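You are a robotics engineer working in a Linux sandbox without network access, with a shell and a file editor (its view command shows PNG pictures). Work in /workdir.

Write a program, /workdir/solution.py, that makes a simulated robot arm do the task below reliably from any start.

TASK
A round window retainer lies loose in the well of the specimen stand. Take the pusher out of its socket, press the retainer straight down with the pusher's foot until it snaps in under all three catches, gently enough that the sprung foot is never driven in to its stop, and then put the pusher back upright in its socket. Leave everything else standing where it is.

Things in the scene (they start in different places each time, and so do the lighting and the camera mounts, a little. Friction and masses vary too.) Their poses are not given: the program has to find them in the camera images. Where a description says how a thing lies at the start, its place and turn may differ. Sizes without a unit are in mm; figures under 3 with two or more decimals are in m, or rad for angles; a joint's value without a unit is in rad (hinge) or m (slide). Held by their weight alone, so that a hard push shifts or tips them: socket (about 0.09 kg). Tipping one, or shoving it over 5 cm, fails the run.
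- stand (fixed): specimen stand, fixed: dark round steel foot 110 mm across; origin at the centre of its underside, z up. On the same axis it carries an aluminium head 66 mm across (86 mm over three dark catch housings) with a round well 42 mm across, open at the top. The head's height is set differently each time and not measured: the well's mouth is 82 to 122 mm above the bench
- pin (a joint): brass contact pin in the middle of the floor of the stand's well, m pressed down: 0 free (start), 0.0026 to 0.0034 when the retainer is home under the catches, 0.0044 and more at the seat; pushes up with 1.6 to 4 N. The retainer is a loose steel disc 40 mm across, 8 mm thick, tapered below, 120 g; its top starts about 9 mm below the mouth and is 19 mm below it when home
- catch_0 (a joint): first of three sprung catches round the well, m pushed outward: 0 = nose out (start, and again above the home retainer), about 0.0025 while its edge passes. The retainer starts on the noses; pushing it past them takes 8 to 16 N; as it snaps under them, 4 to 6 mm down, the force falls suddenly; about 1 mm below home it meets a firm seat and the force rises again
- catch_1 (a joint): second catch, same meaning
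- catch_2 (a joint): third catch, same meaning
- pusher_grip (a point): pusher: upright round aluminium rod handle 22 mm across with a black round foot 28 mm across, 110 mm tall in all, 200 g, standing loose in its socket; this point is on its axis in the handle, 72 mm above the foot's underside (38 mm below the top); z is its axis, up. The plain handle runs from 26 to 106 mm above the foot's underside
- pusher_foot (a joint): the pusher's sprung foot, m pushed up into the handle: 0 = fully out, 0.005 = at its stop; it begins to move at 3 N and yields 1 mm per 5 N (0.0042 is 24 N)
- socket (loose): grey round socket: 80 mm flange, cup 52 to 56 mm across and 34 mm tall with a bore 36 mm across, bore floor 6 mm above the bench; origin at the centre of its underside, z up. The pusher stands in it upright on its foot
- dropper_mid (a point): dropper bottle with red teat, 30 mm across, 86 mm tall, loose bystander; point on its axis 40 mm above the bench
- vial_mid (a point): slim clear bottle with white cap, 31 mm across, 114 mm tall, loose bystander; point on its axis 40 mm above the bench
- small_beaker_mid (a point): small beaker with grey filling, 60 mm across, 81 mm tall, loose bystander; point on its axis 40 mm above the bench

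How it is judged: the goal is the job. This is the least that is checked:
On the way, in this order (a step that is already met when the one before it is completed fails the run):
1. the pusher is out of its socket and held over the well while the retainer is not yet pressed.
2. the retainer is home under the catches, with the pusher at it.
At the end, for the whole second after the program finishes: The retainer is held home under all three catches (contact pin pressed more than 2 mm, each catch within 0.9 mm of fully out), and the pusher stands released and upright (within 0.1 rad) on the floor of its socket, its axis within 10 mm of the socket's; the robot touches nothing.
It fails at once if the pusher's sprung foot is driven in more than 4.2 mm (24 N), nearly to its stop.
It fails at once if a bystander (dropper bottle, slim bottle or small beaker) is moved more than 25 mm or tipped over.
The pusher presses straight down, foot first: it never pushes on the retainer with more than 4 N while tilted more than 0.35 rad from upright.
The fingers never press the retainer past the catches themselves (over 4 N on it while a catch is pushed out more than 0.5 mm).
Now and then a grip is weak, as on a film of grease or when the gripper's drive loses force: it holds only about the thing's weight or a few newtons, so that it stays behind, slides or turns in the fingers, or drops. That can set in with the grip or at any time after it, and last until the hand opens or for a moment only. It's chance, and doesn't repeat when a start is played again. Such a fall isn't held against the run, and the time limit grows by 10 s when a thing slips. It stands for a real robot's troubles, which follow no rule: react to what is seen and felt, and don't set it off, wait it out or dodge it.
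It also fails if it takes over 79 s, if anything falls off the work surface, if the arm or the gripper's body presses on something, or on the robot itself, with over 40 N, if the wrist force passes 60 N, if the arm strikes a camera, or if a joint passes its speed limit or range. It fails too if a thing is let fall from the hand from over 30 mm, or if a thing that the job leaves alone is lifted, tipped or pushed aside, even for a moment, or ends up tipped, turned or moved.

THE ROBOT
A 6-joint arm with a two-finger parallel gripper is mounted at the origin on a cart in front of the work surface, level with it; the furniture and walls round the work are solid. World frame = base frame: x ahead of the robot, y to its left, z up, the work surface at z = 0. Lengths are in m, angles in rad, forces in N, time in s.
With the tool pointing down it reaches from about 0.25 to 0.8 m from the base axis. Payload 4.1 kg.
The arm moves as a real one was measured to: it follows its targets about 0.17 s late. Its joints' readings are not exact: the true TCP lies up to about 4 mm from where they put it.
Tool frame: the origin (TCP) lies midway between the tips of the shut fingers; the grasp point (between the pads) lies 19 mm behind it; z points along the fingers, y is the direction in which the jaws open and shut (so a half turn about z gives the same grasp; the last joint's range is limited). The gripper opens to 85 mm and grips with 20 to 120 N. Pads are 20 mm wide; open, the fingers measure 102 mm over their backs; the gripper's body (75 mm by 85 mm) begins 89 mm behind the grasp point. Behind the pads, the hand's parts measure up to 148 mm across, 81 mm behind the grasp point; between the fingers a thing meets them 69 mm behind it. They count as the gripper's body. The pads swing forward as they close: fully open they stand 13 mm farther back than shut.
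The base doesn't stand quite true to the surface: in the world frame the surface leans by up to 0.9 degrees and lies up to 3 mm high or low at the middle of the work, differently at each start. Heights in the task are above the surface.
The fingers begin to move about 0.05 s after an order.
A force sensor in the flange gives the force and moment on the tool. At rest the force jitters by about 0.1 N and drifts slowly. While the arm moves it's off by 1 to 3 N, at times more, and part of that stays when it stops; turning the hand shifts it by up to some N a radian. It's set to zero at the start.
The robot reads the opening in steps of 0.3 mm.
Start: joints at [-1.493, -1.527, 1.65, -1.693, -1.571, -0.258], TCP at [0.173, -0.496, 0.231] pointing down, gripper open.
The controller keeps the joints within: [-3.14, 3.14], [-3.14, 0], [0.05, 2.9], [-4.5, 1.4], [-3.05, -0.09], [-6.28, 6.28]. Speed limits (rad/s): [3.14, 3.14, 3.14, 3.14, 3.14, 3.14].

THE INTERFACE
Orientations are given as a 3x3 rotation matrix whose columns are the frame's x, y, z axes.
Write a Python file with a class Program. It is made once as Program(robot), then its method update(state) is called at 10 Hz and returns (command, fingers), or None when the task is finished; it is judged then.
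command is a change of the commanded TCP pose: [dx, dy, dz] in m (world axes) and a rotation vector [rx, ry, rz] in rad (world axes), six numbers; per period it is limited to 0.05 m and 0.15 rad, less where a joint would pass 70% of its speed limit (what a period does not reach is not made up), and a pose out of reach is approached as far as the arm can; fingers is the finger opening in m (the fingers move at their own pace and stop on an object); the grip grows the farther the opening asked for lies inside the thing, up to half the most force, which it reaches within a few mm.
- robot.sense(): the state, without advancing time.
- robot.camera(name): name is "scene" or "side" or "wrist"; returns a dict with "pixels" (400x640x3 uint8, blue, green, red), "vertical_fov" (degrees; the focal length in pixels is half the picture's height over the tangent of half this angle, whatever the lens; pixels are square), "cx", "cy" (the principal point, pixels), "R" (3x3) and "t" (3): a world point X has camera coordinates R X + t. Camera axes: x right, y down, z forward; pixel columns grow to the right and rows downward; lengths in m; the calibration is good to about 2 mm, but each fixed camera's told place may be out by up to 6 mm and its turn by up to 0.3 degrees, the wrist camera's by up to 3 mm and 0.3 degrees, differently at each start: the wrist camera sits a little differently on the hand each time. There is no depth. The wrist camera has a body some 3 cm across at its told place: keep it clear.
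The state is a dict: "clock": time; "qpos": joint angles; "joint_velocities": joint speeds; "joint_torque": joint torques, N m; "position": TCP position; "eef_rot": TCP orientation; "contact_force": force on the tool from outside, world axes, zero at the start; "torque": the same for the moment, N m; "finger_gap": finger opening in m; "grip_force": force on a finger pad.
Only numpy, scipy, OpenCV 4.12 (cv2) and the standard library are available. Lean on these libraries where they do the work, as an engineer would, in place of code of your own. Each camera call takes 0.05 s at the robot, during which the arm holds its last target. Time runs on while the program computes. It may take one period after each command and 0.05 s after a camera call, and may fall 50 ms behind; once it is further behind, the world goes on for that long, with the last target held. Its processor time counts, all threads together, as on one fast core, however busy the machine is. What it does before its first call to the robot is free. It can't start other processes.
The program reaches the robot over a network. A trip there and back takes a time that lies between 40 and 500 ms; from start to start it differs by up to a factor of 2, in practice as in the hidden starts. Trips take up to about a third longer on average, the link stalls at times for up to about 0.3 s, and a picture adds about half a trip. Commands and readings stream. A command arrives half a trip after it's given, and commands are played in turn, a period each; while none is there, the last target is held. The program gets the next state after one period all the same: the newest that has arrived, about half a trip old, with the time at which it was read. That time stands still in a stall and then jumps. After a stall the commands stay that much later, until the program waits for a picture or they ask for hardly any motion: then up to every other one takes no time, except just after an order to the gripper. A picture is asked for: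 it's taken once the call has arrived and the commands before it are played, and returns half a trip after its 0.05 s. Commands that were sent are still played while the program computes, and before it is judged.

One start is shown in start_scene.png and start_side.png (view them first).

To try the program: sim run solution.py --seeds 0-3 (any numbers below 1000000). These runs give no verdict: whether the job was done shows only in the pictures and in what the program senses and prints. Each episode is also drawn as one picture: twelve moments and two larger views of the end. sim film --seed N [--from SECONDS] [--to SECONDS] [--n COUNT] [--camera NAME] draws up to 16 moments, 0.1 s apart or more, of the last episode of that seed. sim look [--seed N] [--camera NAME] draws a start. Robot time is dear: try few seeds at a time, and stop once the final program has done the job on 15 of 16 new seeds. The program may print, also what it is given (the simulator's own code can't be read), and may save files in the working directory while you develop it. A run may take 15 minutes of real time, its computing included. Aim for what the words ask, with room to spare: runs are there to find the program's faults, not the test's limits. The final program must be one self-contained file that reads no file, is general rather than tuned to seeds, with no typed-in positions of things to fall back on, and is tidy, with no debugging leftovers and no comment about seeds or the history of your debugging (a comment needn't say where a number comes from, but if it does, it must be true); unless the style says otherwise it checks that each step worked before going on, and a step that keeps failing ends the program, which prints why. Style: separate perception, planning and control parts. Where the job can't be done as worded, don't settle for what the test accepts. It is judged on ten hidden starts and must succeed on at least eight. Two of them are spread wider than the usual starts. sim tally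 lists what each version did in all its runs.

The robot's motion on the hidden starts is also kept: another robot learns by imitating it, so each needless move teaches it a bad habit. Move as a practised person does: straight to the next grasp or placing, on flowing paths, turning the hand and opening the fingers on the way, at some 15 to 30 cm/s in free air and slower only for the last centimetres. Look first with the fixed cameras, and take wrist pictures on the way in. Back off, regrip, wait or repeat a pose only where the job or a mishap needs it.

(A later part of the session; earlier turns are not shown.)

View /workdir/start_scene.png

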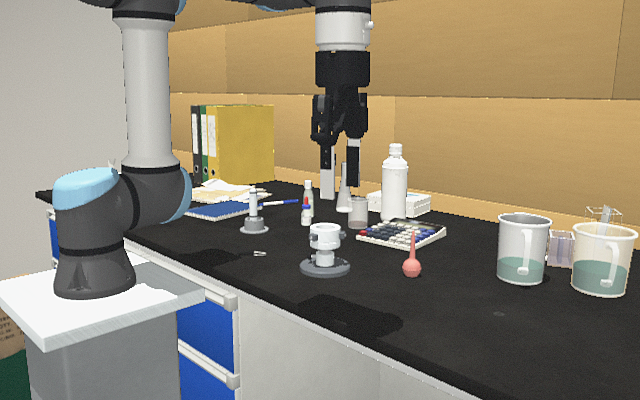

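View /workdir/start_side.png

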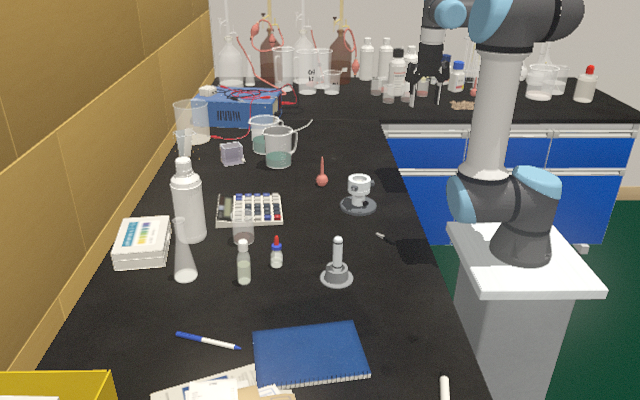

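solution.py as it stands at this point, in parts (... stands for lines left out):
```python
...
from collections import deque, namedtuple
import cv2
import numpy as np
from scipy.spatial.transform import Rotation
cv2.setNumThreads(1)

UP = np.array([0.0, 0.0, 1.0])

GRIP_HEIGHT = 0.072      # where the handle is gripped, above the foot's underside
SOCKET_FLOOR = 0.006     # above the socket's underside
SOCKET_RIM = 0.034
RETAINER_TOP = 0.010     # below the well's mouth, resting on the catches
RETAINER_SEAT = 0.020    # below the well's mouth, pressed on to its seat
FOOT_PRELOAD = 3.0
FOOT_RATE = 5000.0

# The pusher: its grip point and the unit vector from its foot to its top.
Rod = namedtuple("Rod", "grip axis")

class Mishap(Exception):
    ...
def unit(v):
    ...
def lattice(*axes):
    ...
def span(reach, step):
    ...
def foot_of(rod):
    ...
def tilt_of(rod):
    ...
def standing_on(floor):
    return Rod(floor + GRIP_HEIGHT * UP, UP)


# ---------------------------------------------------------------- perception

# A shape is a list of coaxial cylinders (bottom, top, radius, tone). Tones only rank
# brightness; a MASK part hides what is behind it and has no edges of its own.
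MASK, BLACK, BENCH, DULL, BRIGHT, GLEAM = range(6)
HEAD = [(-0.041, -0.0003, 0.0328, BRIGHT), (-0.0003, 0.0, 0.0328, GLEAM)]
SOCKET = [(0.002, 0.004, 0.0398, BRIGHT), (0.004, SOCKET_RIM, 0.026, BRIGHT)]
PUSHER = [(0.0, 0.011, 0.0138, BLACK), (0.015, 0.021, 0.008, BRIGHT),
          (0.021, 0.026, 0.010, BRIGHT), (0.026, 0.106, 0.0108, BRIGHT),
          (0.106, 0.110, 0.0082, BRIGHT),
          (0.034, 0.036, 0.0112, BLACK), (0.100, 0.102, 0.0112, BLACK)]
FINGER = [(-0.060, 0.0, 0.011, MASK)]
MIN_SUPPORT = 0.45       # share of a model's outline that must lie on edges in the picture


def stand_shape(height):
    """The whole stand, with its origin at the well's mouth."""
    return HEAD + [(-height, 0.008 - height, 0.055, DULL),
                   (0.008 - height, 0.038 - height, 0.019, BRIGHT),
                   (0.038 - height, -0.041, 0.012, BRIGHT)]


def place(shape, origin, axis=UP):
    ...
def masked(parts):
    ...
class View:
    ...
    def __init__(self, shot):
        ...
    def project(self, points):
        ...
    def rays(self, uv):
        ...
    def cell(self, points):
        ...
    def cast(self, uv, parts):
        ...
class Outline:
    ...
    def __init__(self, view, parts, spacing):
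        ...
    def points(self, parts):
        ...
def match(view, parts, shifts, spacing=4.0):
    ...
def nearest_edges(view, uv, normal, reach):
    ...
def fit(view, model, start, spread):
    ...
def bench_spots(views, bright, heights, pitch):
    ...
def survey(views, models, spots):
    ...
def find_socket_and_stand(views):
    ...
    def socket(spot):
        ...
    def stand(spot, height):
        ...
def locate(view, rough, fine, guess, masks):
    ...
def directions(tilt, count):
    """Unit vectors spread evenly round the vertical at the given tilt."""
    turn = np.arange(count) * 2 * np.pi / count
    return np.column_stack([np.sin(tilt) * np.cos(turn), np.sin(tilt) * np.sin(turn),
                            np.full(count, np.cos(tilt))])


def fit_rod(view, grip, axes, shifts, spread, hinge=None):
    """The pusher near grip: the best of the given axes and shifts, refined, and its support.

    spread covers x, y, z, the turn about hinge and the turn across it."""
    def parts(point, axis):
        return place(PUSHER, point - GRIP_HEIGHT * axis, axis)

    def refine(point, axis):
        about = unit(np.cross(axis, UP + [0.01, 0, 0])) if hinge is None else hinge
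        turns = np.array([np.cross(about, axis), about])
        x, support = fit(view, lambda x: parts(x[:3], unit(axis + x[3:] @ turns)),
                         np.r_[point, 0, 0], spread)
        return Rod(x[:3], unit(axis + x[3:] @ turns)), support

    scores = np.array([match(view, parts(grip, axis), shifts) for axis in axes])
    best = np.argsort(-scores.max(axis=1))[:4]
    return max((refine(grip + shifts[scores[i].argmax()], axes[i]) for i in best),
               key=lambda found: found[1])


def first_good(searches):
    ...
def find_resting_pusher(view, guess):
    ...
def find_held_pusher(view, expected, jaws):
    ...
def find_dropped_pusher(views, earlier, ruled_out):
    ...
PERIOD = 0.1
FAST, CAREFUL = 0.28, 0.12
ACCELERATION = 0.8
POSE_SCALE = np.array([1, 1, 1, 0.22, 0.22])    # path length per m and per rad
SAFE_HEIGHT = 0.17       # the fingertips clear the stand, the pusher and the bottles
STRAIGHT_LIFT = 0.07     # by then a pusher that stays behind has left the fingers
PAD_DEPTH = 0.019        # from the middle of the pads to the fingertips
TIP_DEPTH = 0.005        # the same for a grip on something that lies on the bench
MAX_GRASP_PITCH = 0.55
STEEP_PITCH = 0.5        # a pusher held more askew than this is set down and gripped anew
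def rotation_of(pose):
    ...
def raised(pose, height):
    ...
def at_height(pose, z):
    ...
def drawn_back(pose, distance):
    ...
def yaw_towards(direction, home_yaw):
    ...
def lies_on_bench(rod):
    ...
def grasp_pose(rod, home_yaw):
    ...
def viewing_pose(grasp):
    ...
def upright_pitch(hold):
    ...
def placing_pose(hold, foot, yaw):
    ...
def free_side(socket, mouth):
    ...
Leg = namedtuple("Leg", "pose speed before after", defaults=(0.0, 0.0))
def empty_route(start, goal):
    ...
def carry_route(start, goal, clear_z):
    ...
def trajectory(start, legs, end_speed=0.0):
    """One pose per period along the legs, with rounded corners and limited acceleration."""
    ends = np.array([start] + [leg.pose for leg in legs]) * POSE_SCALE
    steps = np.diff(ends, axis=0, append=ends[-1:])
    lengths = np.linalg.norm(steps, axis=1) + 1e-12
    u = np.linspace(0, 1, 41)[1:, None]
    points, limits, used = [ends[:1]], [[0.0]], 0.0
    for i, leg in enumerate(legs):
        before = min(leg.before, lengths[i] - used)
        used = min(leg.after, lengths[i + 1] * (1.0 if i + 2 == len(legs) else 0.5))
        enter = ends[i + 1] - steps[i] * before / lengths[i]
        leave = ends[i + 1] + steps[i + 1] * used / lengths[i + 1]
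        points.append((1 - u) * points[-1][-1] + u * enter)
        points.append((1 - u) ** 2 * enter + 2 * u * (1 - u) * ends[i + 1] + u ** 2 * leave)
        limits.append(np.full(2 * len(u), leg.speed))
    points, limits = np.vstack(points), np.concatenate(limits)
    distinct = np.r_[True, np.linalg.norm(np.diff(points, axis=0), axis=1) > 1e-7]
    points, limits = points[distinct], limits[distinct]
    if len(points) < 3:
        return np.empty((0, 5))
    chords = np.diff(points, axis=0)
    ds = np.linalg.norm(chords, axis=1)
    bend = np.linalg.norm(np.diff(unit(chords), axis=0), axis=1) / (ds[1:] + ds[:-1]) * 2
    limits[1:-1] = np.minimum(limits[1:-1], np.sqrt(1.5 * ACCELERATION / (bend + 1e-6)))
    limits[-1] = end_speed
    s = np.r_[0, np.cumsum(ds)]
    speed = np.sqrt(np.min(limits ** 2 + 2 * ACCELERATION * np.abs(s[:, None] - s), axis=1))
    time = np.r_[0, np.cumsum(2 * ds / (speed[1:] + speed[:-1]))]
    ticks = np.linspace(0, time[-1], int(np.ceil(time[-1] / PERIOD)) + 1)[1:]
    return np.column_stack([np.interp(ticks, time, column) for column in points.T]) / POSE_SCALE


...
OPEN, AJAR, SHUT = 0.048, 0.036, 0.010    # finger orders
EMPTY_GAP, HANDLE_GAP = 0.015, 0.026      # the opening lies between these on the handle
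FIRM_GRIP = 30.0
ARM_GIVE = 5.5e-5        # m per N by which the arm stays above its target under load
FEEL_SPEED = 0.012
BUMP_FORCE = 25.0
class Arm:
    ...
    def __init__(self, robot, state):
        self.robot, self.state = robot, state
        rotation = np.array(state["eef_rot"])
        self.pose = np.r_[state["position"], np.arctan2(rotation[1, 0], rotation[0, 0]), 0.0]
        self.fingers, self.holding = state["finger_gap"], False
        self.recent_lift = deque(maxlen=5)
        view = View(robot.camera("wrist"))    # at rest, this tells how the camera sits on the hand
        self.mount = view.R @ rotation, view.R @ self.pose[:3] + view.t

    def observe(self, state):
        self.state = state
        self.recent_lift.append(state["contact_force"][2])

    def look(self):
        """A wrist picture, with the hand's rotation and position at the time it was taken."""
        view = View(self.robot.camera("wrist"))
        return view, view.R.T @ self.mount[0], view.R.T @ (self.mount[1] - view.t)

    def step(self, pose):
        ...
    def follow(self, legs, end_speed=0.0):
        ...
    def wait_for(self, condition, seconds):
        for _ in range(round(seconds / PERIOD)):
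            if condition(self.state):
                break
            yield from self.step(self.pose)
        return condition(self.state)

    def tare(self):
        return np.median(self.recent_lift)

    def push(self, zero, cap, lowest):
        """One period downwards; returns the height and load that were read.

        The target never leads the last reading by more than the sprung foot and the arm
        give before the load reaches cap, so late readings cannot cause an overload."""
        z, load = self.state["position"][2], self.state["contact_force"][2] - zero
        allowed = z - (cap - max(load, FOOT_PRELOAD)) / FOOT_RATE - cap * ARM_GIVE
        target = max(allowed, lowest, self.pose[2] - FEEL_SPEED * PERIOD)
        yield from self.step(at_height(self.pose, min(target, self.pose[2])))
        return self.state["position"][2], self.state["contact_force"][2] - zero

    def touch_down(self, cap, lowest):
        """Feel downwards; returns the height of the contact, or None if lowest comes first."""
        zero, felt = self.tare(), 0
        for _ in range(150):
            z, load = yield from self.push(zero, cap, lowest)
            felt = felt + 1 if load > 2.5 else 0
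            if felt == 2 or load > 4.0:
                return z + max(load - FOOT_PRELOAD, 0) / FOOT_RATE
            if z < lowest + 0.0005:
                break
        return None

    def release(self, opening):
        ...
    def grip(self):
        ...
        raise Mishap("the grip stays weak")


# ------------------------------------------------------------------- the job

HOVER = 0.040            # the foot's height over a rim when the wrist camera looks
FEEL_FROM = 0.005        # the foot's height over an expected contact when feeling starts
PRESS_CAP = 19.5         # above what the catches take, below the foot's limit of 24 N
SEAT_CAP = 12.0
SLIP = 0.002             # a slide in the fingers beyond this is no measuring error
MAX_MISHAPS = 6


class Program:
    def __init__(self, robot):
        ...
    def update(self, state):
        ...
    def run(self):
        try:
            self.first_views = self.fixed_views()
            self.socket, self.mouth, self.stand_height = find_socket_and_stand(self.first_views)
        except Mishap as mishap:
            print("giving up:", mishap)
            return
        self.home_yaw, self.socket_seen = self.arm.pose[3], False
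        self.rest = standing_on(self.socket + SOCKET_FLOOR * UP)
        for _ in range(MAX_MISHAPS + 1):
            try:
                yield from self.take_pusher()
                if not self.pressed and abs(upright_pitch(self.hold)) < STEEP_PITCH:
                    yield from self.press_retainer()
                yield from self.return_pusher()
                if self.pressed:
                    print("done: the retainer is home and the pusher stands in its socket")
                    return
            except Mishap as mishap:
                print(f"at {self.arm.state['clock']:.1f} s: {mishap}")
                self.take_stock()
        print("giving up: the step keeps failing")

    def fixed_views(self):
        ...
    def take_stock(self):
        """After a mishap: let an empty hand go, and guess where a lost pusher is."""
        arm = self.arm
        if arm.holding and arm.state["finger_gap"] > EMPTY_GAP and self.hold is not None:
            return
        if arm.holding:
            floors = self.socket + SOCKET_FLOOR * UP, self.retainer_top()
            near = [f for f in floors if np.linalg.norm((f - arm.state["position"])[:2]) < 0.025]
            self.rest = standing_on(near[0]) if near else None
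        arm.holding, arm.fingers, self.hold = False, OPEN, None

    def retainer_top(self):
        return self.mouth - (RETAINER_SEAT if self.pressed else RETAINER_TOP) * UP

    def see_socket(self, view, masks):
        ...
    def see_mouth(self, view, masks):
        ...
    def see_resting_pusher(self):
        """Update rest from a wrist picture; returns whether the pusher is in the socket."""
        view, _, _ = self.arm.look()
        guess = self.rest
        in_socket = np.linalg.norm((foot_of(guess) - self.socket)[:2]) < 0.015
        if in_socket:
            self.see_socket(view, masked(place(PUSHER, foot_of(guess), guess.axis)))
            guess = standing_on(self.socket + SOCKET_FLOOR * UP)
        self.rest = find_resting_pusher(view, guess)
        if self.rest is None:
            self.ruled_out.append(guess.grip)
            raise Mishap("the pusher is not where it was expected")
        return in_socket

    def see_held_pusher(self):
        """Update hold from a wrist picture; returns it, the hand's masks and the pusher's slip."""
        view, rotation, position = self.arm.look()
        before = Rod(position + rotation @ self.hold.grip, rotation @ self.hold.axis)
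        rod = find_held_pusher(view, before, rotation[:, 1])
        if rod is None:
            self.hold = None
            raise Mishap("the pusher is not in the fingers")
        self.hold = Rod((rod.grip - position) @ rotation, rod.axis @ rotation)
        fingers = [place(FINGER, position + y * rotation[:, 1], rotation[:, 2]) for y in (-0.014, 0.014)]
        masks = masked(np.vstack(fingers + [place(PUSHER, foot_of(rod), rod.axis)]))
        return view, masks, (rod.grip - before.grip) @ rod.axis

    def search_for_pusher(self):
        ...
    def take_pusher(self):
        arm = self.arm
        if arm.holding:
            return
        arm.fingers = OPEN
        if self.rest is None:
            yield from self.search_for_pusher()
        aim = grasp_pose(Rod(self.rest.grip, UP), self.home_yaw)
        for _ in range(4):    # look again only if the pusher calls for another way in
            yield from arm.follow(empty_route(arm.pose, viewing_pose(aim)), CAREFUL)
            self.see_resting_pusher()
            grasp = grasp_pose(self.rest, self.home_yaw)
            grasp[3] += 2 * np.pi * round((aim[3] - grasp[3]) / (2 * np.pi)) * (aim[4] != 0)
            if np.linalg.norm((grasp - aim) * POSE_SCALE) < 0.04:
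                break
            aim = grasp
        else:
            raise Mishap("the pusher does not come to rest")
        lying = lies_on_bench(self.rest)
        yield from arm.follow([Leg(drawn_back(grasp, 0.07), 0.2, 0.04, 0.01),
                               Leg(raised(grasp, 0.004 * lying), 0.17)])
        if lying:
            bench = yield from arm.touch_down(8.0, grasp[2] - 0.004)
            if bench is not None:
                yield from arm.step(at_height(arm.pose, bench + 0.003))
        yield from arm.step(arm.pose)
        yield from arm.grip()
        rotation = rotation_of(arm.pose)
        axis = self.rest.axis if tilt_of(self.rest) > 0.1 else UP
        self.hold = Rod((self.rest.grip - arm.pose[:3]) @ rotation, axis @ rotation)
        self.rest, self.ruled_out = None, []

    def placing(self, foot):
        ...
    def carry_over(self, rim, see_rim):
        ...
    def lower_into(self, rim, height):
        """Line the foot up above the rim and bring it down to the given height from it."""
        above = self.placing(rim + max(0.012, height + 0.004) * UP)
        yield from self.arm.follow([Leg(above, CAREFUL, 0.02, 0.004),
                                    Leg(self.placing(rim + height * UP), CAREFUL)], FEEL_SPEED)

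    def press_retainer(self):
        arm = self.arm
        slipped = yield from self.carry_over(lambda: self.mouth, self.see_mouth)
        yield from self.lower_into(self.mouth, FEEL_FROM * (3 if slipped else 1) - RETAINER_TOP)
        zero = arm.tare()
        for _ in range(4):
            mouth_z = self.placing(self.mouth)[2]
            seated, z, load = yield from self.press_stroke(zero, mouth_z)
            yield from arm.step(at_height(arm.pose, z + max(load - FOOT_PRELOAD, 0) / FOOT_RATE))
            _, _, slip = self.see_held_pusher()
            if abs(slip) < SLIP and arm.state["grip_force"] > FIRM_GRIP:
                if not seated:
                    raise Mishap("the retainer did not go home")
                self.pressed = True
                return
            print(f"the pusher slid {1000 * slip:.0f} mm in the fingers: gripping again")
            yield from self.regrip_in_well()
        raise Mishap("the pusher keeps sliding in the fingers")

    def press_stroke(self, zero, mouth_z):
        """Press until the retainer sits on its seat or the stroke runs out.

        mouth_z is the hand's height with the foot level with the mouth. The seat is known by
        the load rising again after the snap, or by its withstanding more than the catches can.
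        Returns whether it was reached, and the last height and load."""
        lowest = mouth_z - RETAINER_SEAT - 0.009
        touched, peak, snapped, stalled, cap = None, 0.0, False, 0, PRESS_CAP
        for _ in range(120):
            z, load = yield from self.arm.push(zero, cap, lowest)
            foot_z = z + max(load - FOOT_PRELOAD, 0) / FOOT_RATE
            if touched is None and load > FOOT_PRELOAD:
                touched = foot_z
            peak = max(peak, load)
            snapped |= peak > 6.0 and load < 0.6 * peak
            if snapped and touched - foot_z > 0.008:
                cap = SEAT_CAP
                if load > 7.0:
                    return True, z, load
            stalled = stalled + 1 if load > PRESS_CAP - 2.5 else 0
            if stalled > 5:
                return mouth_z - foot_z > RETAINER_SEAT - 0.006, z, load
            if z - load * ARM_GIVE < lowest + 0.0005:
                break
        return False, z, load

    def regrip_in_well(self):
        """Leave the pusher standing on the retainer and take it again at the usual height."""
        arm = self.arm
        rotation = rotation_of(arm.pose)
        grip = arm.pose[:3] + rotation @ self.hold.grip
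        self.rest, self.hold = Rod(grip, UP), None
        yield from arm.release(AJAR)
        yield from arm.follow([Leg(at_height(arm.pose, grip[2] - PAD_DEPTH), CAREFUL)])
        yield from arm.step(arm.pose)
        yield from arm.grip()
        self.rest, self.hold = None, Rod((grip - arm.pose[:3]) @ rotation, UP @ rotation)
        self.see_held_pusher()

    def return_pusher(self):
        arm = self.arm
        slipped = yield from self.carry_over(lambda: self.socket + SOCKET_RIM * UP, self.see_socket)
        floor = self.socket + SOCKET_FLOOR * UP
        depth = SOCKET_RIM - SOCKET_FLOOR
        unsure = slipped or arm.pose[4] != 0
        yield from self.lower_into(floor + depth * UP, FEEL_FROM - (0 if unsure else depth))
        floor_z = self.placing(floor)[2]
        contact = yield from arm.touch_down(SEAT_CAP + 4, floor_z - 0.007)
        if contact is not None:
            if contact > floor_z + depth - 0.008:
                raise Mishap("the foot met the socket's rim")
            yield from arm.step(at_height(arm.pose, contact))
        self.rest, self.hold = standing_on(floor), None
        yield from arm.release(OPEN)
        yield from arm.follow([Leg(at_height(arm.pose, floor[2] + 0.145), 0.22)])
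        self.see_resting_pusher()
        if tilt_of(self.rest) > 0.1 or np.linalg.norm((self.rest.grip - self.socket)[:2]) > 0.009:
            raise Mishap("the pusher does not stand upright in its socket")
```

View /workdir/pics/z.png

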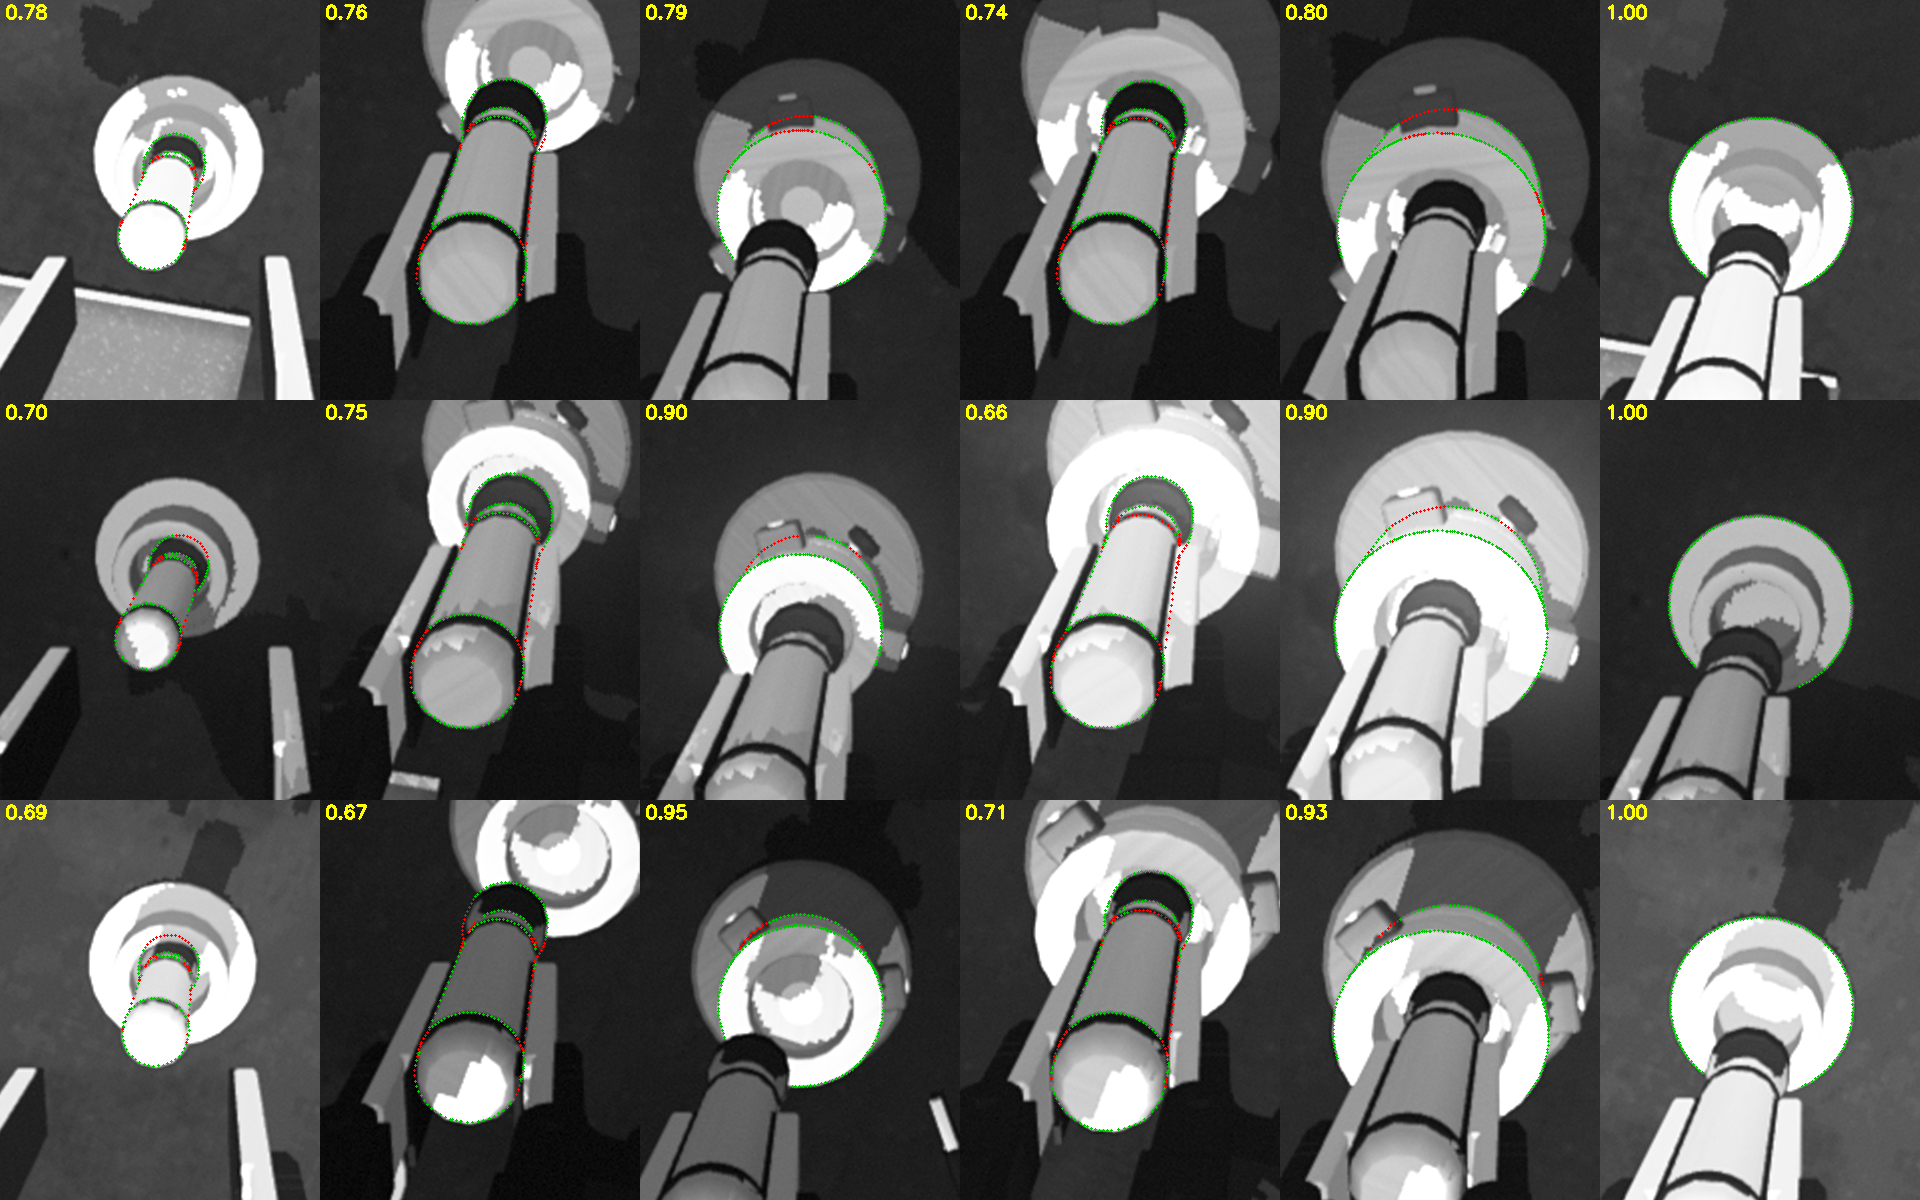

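```bash
cd /workdir; cat > dev/p1.py <<'E'
s=open('solution.py').read()
def rep(a,b):
    global s
    assert s.count(a)==1,(s.count(a),a); s=s.replace(a,b)
rep('RETAINER_TOP = 0.010 ','RETAINER_TOP = 0.009 ')
rep('RETAINER_SEAT = 0.020    # below the well\'s mouth, pressed on to its seat','RETAINER_HOME = 0.019    # below the well\'s mouth, under the catches')
s=s.replace('RETAINER_SEAT - 0.006','RETAINER_HOME - 0.004').replace('RETAINER_SEAT','RETAINER_HOME')
rep('(-height, 0.008 - height, 0.055, DULL)','(0.004 - height, 0.008 - height, 0.055, DULL)')
rep('''FINGER = [''','''PAD = [(0.045, 0.108, 0.0035, MASK)]    # runs along a flank of the held pusher
FINGER = [''')
rep('''    spread covers x, y, z, the turn about hinge and the turn across it."""
    def parts(point, axis):
        return place(PUSHER, point - GRIP_HEIGHT * axis, axis)

    def refine(point, axis):
        about = unit(np.cross(axis, UP + [0.01, 0, 0])) if hinge is None else hinge
''','''    jaws is the direction in which the fingers close, if they hold it. spread covers x, y, z,
    the turn about jaws (or else about a level line) and the turn across that."""
    def parts(point, axis):
        foot = point - GRIP_HEIGHT * axis
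        pads = [] if jaws is None else [place(PAD, foot + y * jaws, axis) for y in (-0.0125, 0.0125)]
        return np.vstack([place(PUSHER, foot, axis)] + pads)

    def refine(point, axis):
        about = unit(np.cross(axis, UP + [0.01, 0, 0])) if jaws is None else jaws
''')
rep('spread, hinge=None','spread, jaws=None')
rep('u = np.linspace(0, 1, 41)[1:, None]','u = (1 - np.cos(np.linspace(0, np.pi, 41)[1:, None])) / 2')
rep('''        self.recent_lift = deque(maxlen=5)
''','''        self.free_height, self.free_forces = np.inf, deque([0.0], maxlen=5)
''')
rep('''        self.state = state
        self.recent_lift.append(state["contact_force"][2])
''','''        """Take in a reading. Those from the end of an approach give the zero for the load."""
        self.state = state
        if state["position"][2] > self.free_height - 0.001:
            self.free_forces.append(state["contact_force"][2])
        else:
            self.free_height = np.inf

    def load(self):
        return self.state["contact_force"][2] - np.median(self.free_forces)
''')
rep('''    def tare(self):
        return np.median(self.recent_lift)

    def push(self, zero, cap, lowest):
        """One period downwards; returns the height and load that were read.
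''','''    def approach(self, legs):
        """Come down along legs that end just short of a contact, ready to feel for it."""
        self.free_height = legs[-1].pose[2]
        yield from self.follow(legs, FEEL_SPEED)

    def push(self, cap, lowest):
        """One period downwards; returns the height the hand would have unloaded, and the load.
''')
rep('''        z, load = self.state["position"][2], self.state["contact_force"][2] - zero
        allowed = z - (cap - max(load, FOOT_PRELOAD)) / FOOT_RATE - cap * ARM_GIVE
''','''        contact = min(self.unloaded_height(), self.free_height)
        allowed = contact - (cap - FOOT_PRELOAD) / FOOT_RATE - cap * ARM_GIVE
''')
rep('''        return self.state["position"][2], self.state["contact_force"][2] - zero
''','''        return self.unloaded_height(), self.load()
''')
rep('''    def look(self):''','''    def unloaded_height(self):
        """The hand's height plus what the load has pushed the sprung foot in."""
        return self.state["position"][2] + max(self.load() - FOOT_PRELOAD, 0) / FOOT_RATE

    def look(self):''')
rep('''        zero, felt = self.tare(), 0
        for _ in range(150):
            z, load = yield from self.push(zero, cap, lowest)
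            felt = felt + 1 if load > 2.5 else 0
            if felt == 2 or load > 4.0:
                return z + max(load - FOOT_PRELOAD, 0) / FOOT_RATE
''','''        felt = 0
        for _ in range(150):
            z, load = yield from self.push(cap, lowest)
            felt = felt + 1 if load > 2.5 else 0
            if felt == 2 or load > 4.0:
                return z
''')
rep('PRESS_CAP = 19.5 ','PRESS_CAP = 19.0 ')
rep('SEAT_CAP = 12.0','SEAT_CAP = 13.0')
rep('PRESS_CAP - 2.5','PRESS_CAP - 2.0')
rep('SEAT_CAP + 4','SEAT_CAP')
rep('''                if not self.pressed and abs(upright_pitch(self.hold)) < STEEP_PITCH:
                    yield from self.press_retainer()
                yield from self.return_pusher()
                if self.pressed:
''','''                if not self.pressed and abs(upright_pitch(self.hold)) < STEEP_PITCH:
                    yield from self.press_retainer()
                if self.arm.holding:
                    yield from self.return_pusher()
                if self.pressed:
''')
rep('''        if arm.holding and arm.state["finger_gap"] > EMPTY_GAP and self.hold is not None:''','''        if arm.holding and arm.state["finger_gap"] > EMPTY_GAP and self.hold is not None:''')
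rep('''        """Update rest from a wrist picture; returns whether the pusher is in the socket."""''','''        """Update rest, and the socket if the pusher is at it, from a wrist picture."""''')
rep('''        in_socket = np.linalg.norm((foot_of(guess) - self.socket)[:2]) < 0.015
        if in_socket:''','''        if np.linalg.norm((foot_of(guess) - self.socket)[:2]) < 0.015:''')
rep('''        return in_socket
''','''
    def is_stowed(self):
        return tilt_of(self.rest) < 0.1 and np.linalg.norm((self.rest.grip - self.socket)[:2]) < 0.009
''')
rep('''        if tilt_of(self.rest) > 0.1 or np.linalg.norm((self.rest.grip - self.socket)[:2]) > 0.009:''','''        if not self.is_stowed():''')
rep('''        if rod is None:
            self.hold = None
            raise Mishap("the pusher is not in the fingers")
''','''        if rod is None and self.arm.state["grip_force"] < 0.5:
            self.hold = None
            raise Mishap("the pusher is not in the fingers")
        slip = np.inf if rod is None else (rod.grip - before.grip) @ rod.axis
        rod = rod or before    # unseen, but the pads still feel it
''')
rep('return view, masks, (rod.grip - before.grip) @ rod.axis','return view, masks, slip')
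rep('''            self.see_resting_pusher()
            grasp = grasp_pose(self.rest, self.home_yaw)
            grasp[3] += 2 * np.pi * round((aim[3] - grasp[3]) / (2 * np.pi)) * (aim[4] != 0)
''','''            self.see_resting_pusher()
            if self.pressed and self.is_stowed():
                return
            grasp = grasp_pose(self.rest, self.home_yaw if aim[4] == 0 else aim[3])
''')
rep('''        lying = lies_on_bench(self.rest)
        yield from arm.follow([Leg(drawn_back(grasp, 0.07), 0.2, 0.04, 0.01),
                               Leg(raised(grasp, 0.004 * lying), 0.17)])
        if lying:
            bench = yield from arm.touch_down(8.0, grasp[2] - 0.004)
            if bench is not None:
                yield from arm.step(at_height(arm.pose, bench + 0.003))
''','''        line_up = Leg(drawn_back(grasp, 0.07), 0.2, 0.04, 0.01)
        if lies_on_bench(self.rest):
            yield from arm.approach([line_up, Leg(raised(grasp, 0.005), CAREFUL)])
            bench = yield from arm.touch_down(8.0, grasp[2] - 0.004)
            if bench is not None:
                yield from arm.step(at_height(arm.pose, bench + 0.002))
        else:
            yield from arm.follow([line_up, Leg(grasp, 0.17)])
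''')
rep('''        yield from self.arm.follow([Leg(above, CAREFUL, 0.02, 0.004),
                                    Leg(self.placing(rim + height * UP), CAREFUL)], FEEL_SPEED)''','''        yield from self.arm.approach([Leg(above, CAREFUL, 0.02, 0.004),
                                      Leg(self.placing(rim + height * UP), CAREFUL)])''')
rep('''        zero = arm.tare()
        for _ in range(4):
            mouth_z = self.placing(self.mouth)[2]
            seated, z, load = yield from self.press_stroke(zero, mouth_z)
            yield from arm.step(at_height(arm.pose, z + max(load - FOOT_PRELOAD, 0) / FOOT_RATE))
''','''        for _ in range(4):
            seated = yield from self.press_stroke()
            yield from arm.step(at_height(arm.pose, arm.unloaded_height()))
''')
a=s.index('    def press_stroke'); b=s.index('    def regrip_in_well')
s=s[:a]+'''    def press_stroke(self):
        """Press down; returns whether the retainer met its seat before the stroke ran out.

        The seat is known by the load rising again after the snap, or by its withstanding
        more than the catches can."""
        mouth_z = self.placing(self.mouth)[2]
        lowest = mouth_z - RETAINER_HOME - 0.009
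        touched, peak, snapped, stalled, cap = None, 0.0, False, 0, PRESS_CAP
        for _ in range(120):
            z, load = yield from self.arm.push(cap, lowest)
            if touched is None and load > FOOT_PRELOAD:
                touched = z
            peak = max(peak, load)
            snapped |= peak > 6.0 and load < 0.6 * peak
            if snapped and touched - z > 0.008:
                cap = SEAT_CAP
                if load > 7.5:
                    return True
            stalled = stalled + 1 if load > PRESS_CAP - 2.0 else 0
            if stalled > 5:
                return mouth_z - z > RETAINER_HOME - 0.004
            if self.arm.state["position"][2] - load * ARM_GIVE < lowest + 0.0005:
                break
        return False

'''+s[b:]
open('solution.py','w').write(s)
E
python3 dev/p1.py
cat > dev/wrap.py <<'E'

import pickle as _pk, time as _t
_FITS=[]; _fit=fit
def fit(view,model,start,spread):
    x,q=_fit(view,model,start,spread); _FITS.append((id(view),model(x),x,q)); return x,q
class _Robot:
    def __init__(s,r): s.r=r; s.pics=[]
    def camera(s,n):
        c=s.r.camera(n); s.pics.append((n,c,s.r.sense()['clock'],len(_FITS))); return c
    def sense(s): return s.r.sense()
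_P=Program
class Program(_P):
    def __init__(s,r):
        super().__init__(_Robot(r)); s.log=[]; s.notes=[]
    def where(s):
        g=s.steps;n=[]
        while g is not None and g.gi_frame is not None: n.append(g.gi_code.co_name); g=g.gi_yieldfrom
        return '/'.join(n[1:-1])
    def update(s,st):
        try: out=super().update(st)
        except Exception:
            import traceback; print(traceback.format_exc()); out=None
        s.log.append((st,s.arm.pose.copy(),s.where(),s.arm.fingers,s.arm.load()))
        if out is None or getattr(s,'dump',False):
            s.dump=False
            if not hasattr(s,'fn'): s.fn='/workdir/data/r_%d.pkl'%_t.time_ns(); print(s.fn)
            _pk.dump((s.log,s.robot.pics,_FITS),open(s.fn,'wb'))
        return out
    def see_held_pusher(s):
        r=super().see_held_pusher(); print('t=%.1f hold foot'%s.arm.state['clock'],(foot_of(s.hold)*1e3).round(1),s.hold.axis.round(3),'slip %.1f q %.2f'%(r[2]*1e3,_FITS[-1][3]),'grip %.0f'%s.arm.state['grip_force']); return r
    def see_mouth(s,*a):
        o=s.mouth.copy(); super().see_mouth(*a); print('  mouth',(s.mouth*1e3).round(1),'d',((s.mouth-o)*1e3).round(1),'q %.2f'%_FITS[-1][3])
    def see_socket(s,*a):
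        o=s.socket.copy(); super().see_socket(*a); print('  socket',(s.socket*1e3).round(1),'d',((s.socket-o)*1e3).round(1),'q %.2f'%_FITS[-1][3])
    def see_resting_pusher(s):
        super().see_resting_pusher(); print('t=%.1f rest foot-socket'%s.arm.state['clock'],((foot_of(s.rest)-s.socket)*1e3).round(1),s.rest.axis.round(3),'q %.2f'%_FITS[-1][3])
    def press_stroke(s):
        n=len(s.log); mz=s.placing(s.mouth)[2]; r=yield from super().press_stroke()
        print('  stroke',r,' '.join('%.1f:%.0f'%((mz-l[0]['position'][2])*1e3-max(l[4]-3,0)/5,l[4]) for l in s.log[n:] if mz-l[0]['position'][2]>.006)); return r
E
cat > dev/go.sh <<'E'
cd /workdir; cat solution.py dev/wrap.py $2 > dev/run.py; sim run dev/run.py --seeds $1 | tee -a data/runs.txt
E
python3 dev/t4.py | tail -24; bash dev/go.sh 3-6
```

```text
data/v0_1799216609606610960.pkl
socket [516.9 206.1   7.6] 1.0 [518.  206.4  15.3] [ -6.5 -12.7 999.9] 0.78 0.11
4 foot in hand [ 0.1  0.6 51.4] [   7.5    8.3 -999.9] 0.77 foot [516.6 206.4  13.4] target [516.4 206.    7.7] 1.0 0.11
5 foot in hand [-0.5  0.5 51.7] [  14.5    8.7 -999.9] 0.87 foot [ 472.3 -198.2  121.9] target [ 468.2 -205.2   83.7] 0.79 0.21
6 foot in hand [-0.5  0.4 51.7] [  14.     9.9 -999.9] 0.91 foot [ 467.5 -204.2   91.2] target [ 468.2 -205.2   83.7] 0.81 0.23
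7 foot in hand [-1.1  0.4 51.7] [  19.8    9.7 -999.8] 0.86 foot [ 467.8 -204.1   63.5] target [ 468.  -205.    83.4] 0.8 0.25
8 foot in hand [-0.5  0.4 51.6] [  14.1   10.3 -999.8] 0.88 foot [ 467.8 -204.4  104.5] target [ 468.1 -205.1   83.9] 0.82 0.14
9 foot in hand [-0.4  0.4 51.5] [  13.3   10.2 -999.9] 0.87 foot [516.2 205.6  84.1] target [516.8 206.2   7.2] 1.0 0.19
data/v0_1799216611506892003.pkl
socket [ 515.1 -190.2   -1.1] 1.0 [ 513.5 -190.2    5.6] [ 11.6  -0.9 999.9] 0.7 0.1
4 foot in hand [ 0.4 -1.4 47.5] [  10.5    0.  -999.9] 0.78 foot [ 516.6 -189.3    8.4] target [ 514.9 -189.9   -0.2] 1.0 0.13
5 foot in hand [ 0.3 -1.5 47.8] [    9.7    -0.3 -1000. ] 0.9 foot [474.8  43.2 150.9] target [475.8  57.2 102.8] 0.9 0.19
6 foot in hand [ 0.2 -1.4 47.8] [  10.5   -0.6 -999.9] 0.89 foot [476.9  58.4 114.1] target [475.8  56.8 104.3] 0.9 0.17
7 foot in hand [-0.6 -1.3 47.8] [  17.9   -2.  -999.8] 0.77 foot [477.2  59.1  83.2] target [475.7  56.9 104.4] 0.9 0.25
8 foot in hand [ 0.3 -1.4 47.7] [  10.1   -0.2 -999.9] 0.86 foot [477.4  58.4 134.1] target [475.8  56.9 103.9] 0.89 0.25
9 foot in hand [ 0.3 -1.4 48. ] [    8.2    -0.1 -1000. ] 0.87 foot [ 516.3 -189.    78.8] target [ 514.9 -190.2   -0.7] 1.0 0.24
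data/v0_1799216661608100245.pkl
socket [502.4 113.    3.4] 0.95 [504.3 111.3  10.6] [  -4.2   -7.7 1000. ] 0.69 0.08
4 foot in hand [ 2.4  1.  51.3] [  10.1    1.2 -999.9] 0.75 foot [502.4 111.    9.2] target [502.3 113.    2.6] 1.0 0.14
5 foot in hand [ 1.5  0.8 52.5] [  14.7    1.7 -999.9] 0.76 foot [ 461.3 -108.1  130.1] target [ 448.8 -124.8   84.3] 0.95 0.27
6 foot in hand [ 1.4  0.9 52.5] [  14.6    0.3 -999.9] 0.83 foot [ 448.3 -125.8   91.2] target [ 449.3 -124.3   84.7] 0.95 0.25
7 foot in hand [ 0.5  0.8 43.2] [  20.1    1.6 -999.8] 0.78 foot [ 448.8 -125.5   64.9] target [ 449.2 -124.2   85.4] 0.93 0.29
8 foot in hand [ 1.   0.8 43.3] [  15.3    1.5 -999.9] 0.85 foot [ 448.5 -125.6  121.1] target [ 449.1 -124.4   84.9] 0.96 0.21
9 foot in hand [ 1.5  0.9 42. ] [  15.9    1.7 -999.9] 0.87 foot [501.7 111.4  88.9] target [502.2 112.7   3. ] 1.0 0.19
seed 3: ran (15.33 s, 0.08 s of it while the program computed)
  peaks (forces smoothed over 0.04 s; joint_speed as a share of its limit): {'wrist_N': 9.64, 'joint_speed': 0.2}
  printed:
      socket [ 399.9 -170.2   -4.2] d [ 5.9  5.8 -4.2] q 0.98
    t=2.5 rest foot-socket [-0.4  1.2  6.6] [-0.017 -0.008  1.   ] q 0.82
    t=6.1 hold foot [-0.3 -0.3 52.6] [ 0.005  0.009 -1.   ] slip 0.4 q 0.89 grip 61
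      mouth [491.8 128.4 100.4] d [-4.1 -1.4  2.8] q 0.51
      stroke True 6.5:1 7.2:5 7.6:6 8.0:9 8.7:10 9.3:10 9.8:10 10.4:10 13.0:0 13.7:0 14.3:0 15.1:0 16.1:2 16.7:5
    t=8.8 hold foot [-0.7 -0.2 52.4] [ 0.009  0.009 -1.   ] slip 0.2 q 0.87 grip 62
    t=11.2 hold foot [-0.2 -0.3 52.2] [ 0.006  0.01  -1.   ] slip 0.2 q 0.77 grip 61
      socket [ 400.  -169.8   -5.1] d [ 0.   0.4 -0.9] q 1.00
      socket [ 400.  -169.8   -4.6] d [ 0.  -0.   0.4] q 0.98
    t=13.7 rest foot-socket [-0.2  0.1  7.5] [-0.016 -0.007  1.   ] q 0.82
    done: the retainer is home and the pusher stands in its socket
    /workdir/data/r_1799217457763088773.pkl
seed 4: ran (16.53 s, 0.12 s of it while the program computed)
  peaks (forces smoothed over 0.04 s; joint_speed as a share of its limit): {'wrist_N': 9.9, 'joint_speed': 0.22}
  printed:
      socket [ 4.988e+02  8.880e+01 -4.000e-01] d [-3.2 -3.2 -0.4] q 1.00
    t=3.6 rest foot-socket [2.5 0.2 6.6] [ 0.005 -0.002  1.   ] q 0.76
    t=7.1 hold foot [-0.6  0.4 52.6] [ 0.006  0.001 -1.   ] slip 0.4 q 0.83 grip 59
      mouth [ 467.  -145.4   99.8] d [0.1 9.7 3.3] q 0.95
      stroke True 6.4:0 7.0:5 7.2:7 7.9:8 8.6:9 9.1:10 9.6:10 10.0:11 12.6:1 13.4:0 14.0:0 14.7:1 15.6:2 16.4:5
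    t=10.0 hold foot [-1.1  0.4 52.4] [ 0.012  0.001 -1.   ] slip 0.2 q 0.81 grip 60
    t=12.0 hold foot [-0.4  0.5 51.5] [ 0.009  0.001 -1.   ] slip 0.9 q 0.86 grip 59
      socket [4.987e+02 8.880e+01 1.000e-01] d [-0.1 -0.   0.5] q 1.00
      socket [498.7  88.7   0.8] d [-0.  -0.1  0.6] q 1.00
    t=14.9 rest foot-socket [ 0.2 -0.3  7. ] [ 0.005 -0.001  1.   ] q 0.78
    done: the retainer is home and the pusher stands in its socket
    /workdir/data/r_1799217461954308734.pkl
seed 5: ran (15.27 s, 0.1 s of it while the program computed)
  peaks (forces smoothed over 0.04 s; joint_speed as a share of its limit): {'wrist_N': 10.48, 'joint_speed': 0.19}
  printed:
      socket [ 456.5 -199.1   -5.9] d [-1.5 -3.1 -5.9] q 1.00
    t=2.7 rest foot-socket [-0.3  0.4  6.2] [-0.001 -0.017  1.   ] q 0.69
    t=6.2 hold foot [-1.3  0.6 50.8] [ 0.016  0.005 -1.   ] slip 2.2 q 0.85 grip 59
      mouth [446.6  46.3  86.3] d [ 2.1  5.4 -0.2] q 0.81
      stroke True 5.9:8 6.6:8 7.0:9 7.6:9 8.2:10 8.8:10 11.2:0 11.9:0 12.5:1 13.2:0 14.2:2 14.7:6
    t=8.9 hold foot [-1.8  0.5 50.4] [ 0.023  0.007 -1.   ] slip 0.4 q 0.73 grip 60
    t=11.0 hold foot [-0.9  0.7 50.2] [ 0.016  0.006 -1.   ] slip 0.2 q 0.71 grip 59
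      socket [ 456.4 -199.    -5.9] d [-0.1  0.2 -0. ] q 1.00
      socket [ 456.5 -198.8   -5.6] d [0.1 0.2 0.4] q 1.00
    t=13.6 rest foot-socket [-0.2  0.1  6.9] [ 0.001 -0.015  1.   ] q 0.80
    done: the retainer is home and the pusher stands in its socket
    /workdir/data/r_1799217459904553248.pkl
seed 6: ran (18.72 s, 0.12 s of it while the program computed)
  peaks (forces smoothed over 0.04 s; joint_speed as a share of its limit): {'wrist_N': 10.08, 'joint_speed': 0.24}
  printed:
      socket [484.3 172.6   5. ] d [-1.7  0.6  5. ] q 0.98
    t=4.1 rest foot-socket [-2.   0.3  6. ] [ 0.004 -0.013  1.   ] q 0.73
    t=8.0 hold foot [-0.8  1.  51.9] [ 0.012  0.004 -1.   ] slip 1.1 q 0.75 grip 61
      mouth [ 448.5 -122.4  118.9] d [0.2 1.  6.6] q 0.92
      stroke True 6.8:-0 7.2:5 7.3:6 7.6:8 8.3:9 9.1:9 9.5:9 9.8:10 10.3:9 12.6:1 13.3:1 13.8:1 14.3:1 15.1:1 16.2:2 16.7:5
    t=11.2 hold foot [-1.5  1.  51.8] [ 0.02   0.004 -1.   ] slip 0.0 q 0.80 grip 62
    t=13.5 hold foot [-0.6  1.  51.1] [ 0.014  0.005 -1.   ] slip 0.7 q 0.82 grip 61
      socket [484.1 172.3   5.9] d [-0.1 -0.2  1. ] q 1.00
      socket [484.1 172.    7.6] d [-0.  -0.4  1.6] q 1.00
    t=16.8 rest foot-socket [ 0.2 -0.2  6.7] [ 0.005 -0.01   1.   ] q 0.76
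    done: the retainer is home and the pusher stands in its socket
    /workdir/data/r_1799217465707492587.pkl
seed 3 drawn, picture: /workdir/pics/film_24_3.png
seed 4 drawn, picture: /workdir/pics/film_24_4.png
seed 5 drawn, picture: /workdir/pics/film_24_5.png
seed 6 drawn, picture: /workdir/pics/film_24_6.png
4 run
```

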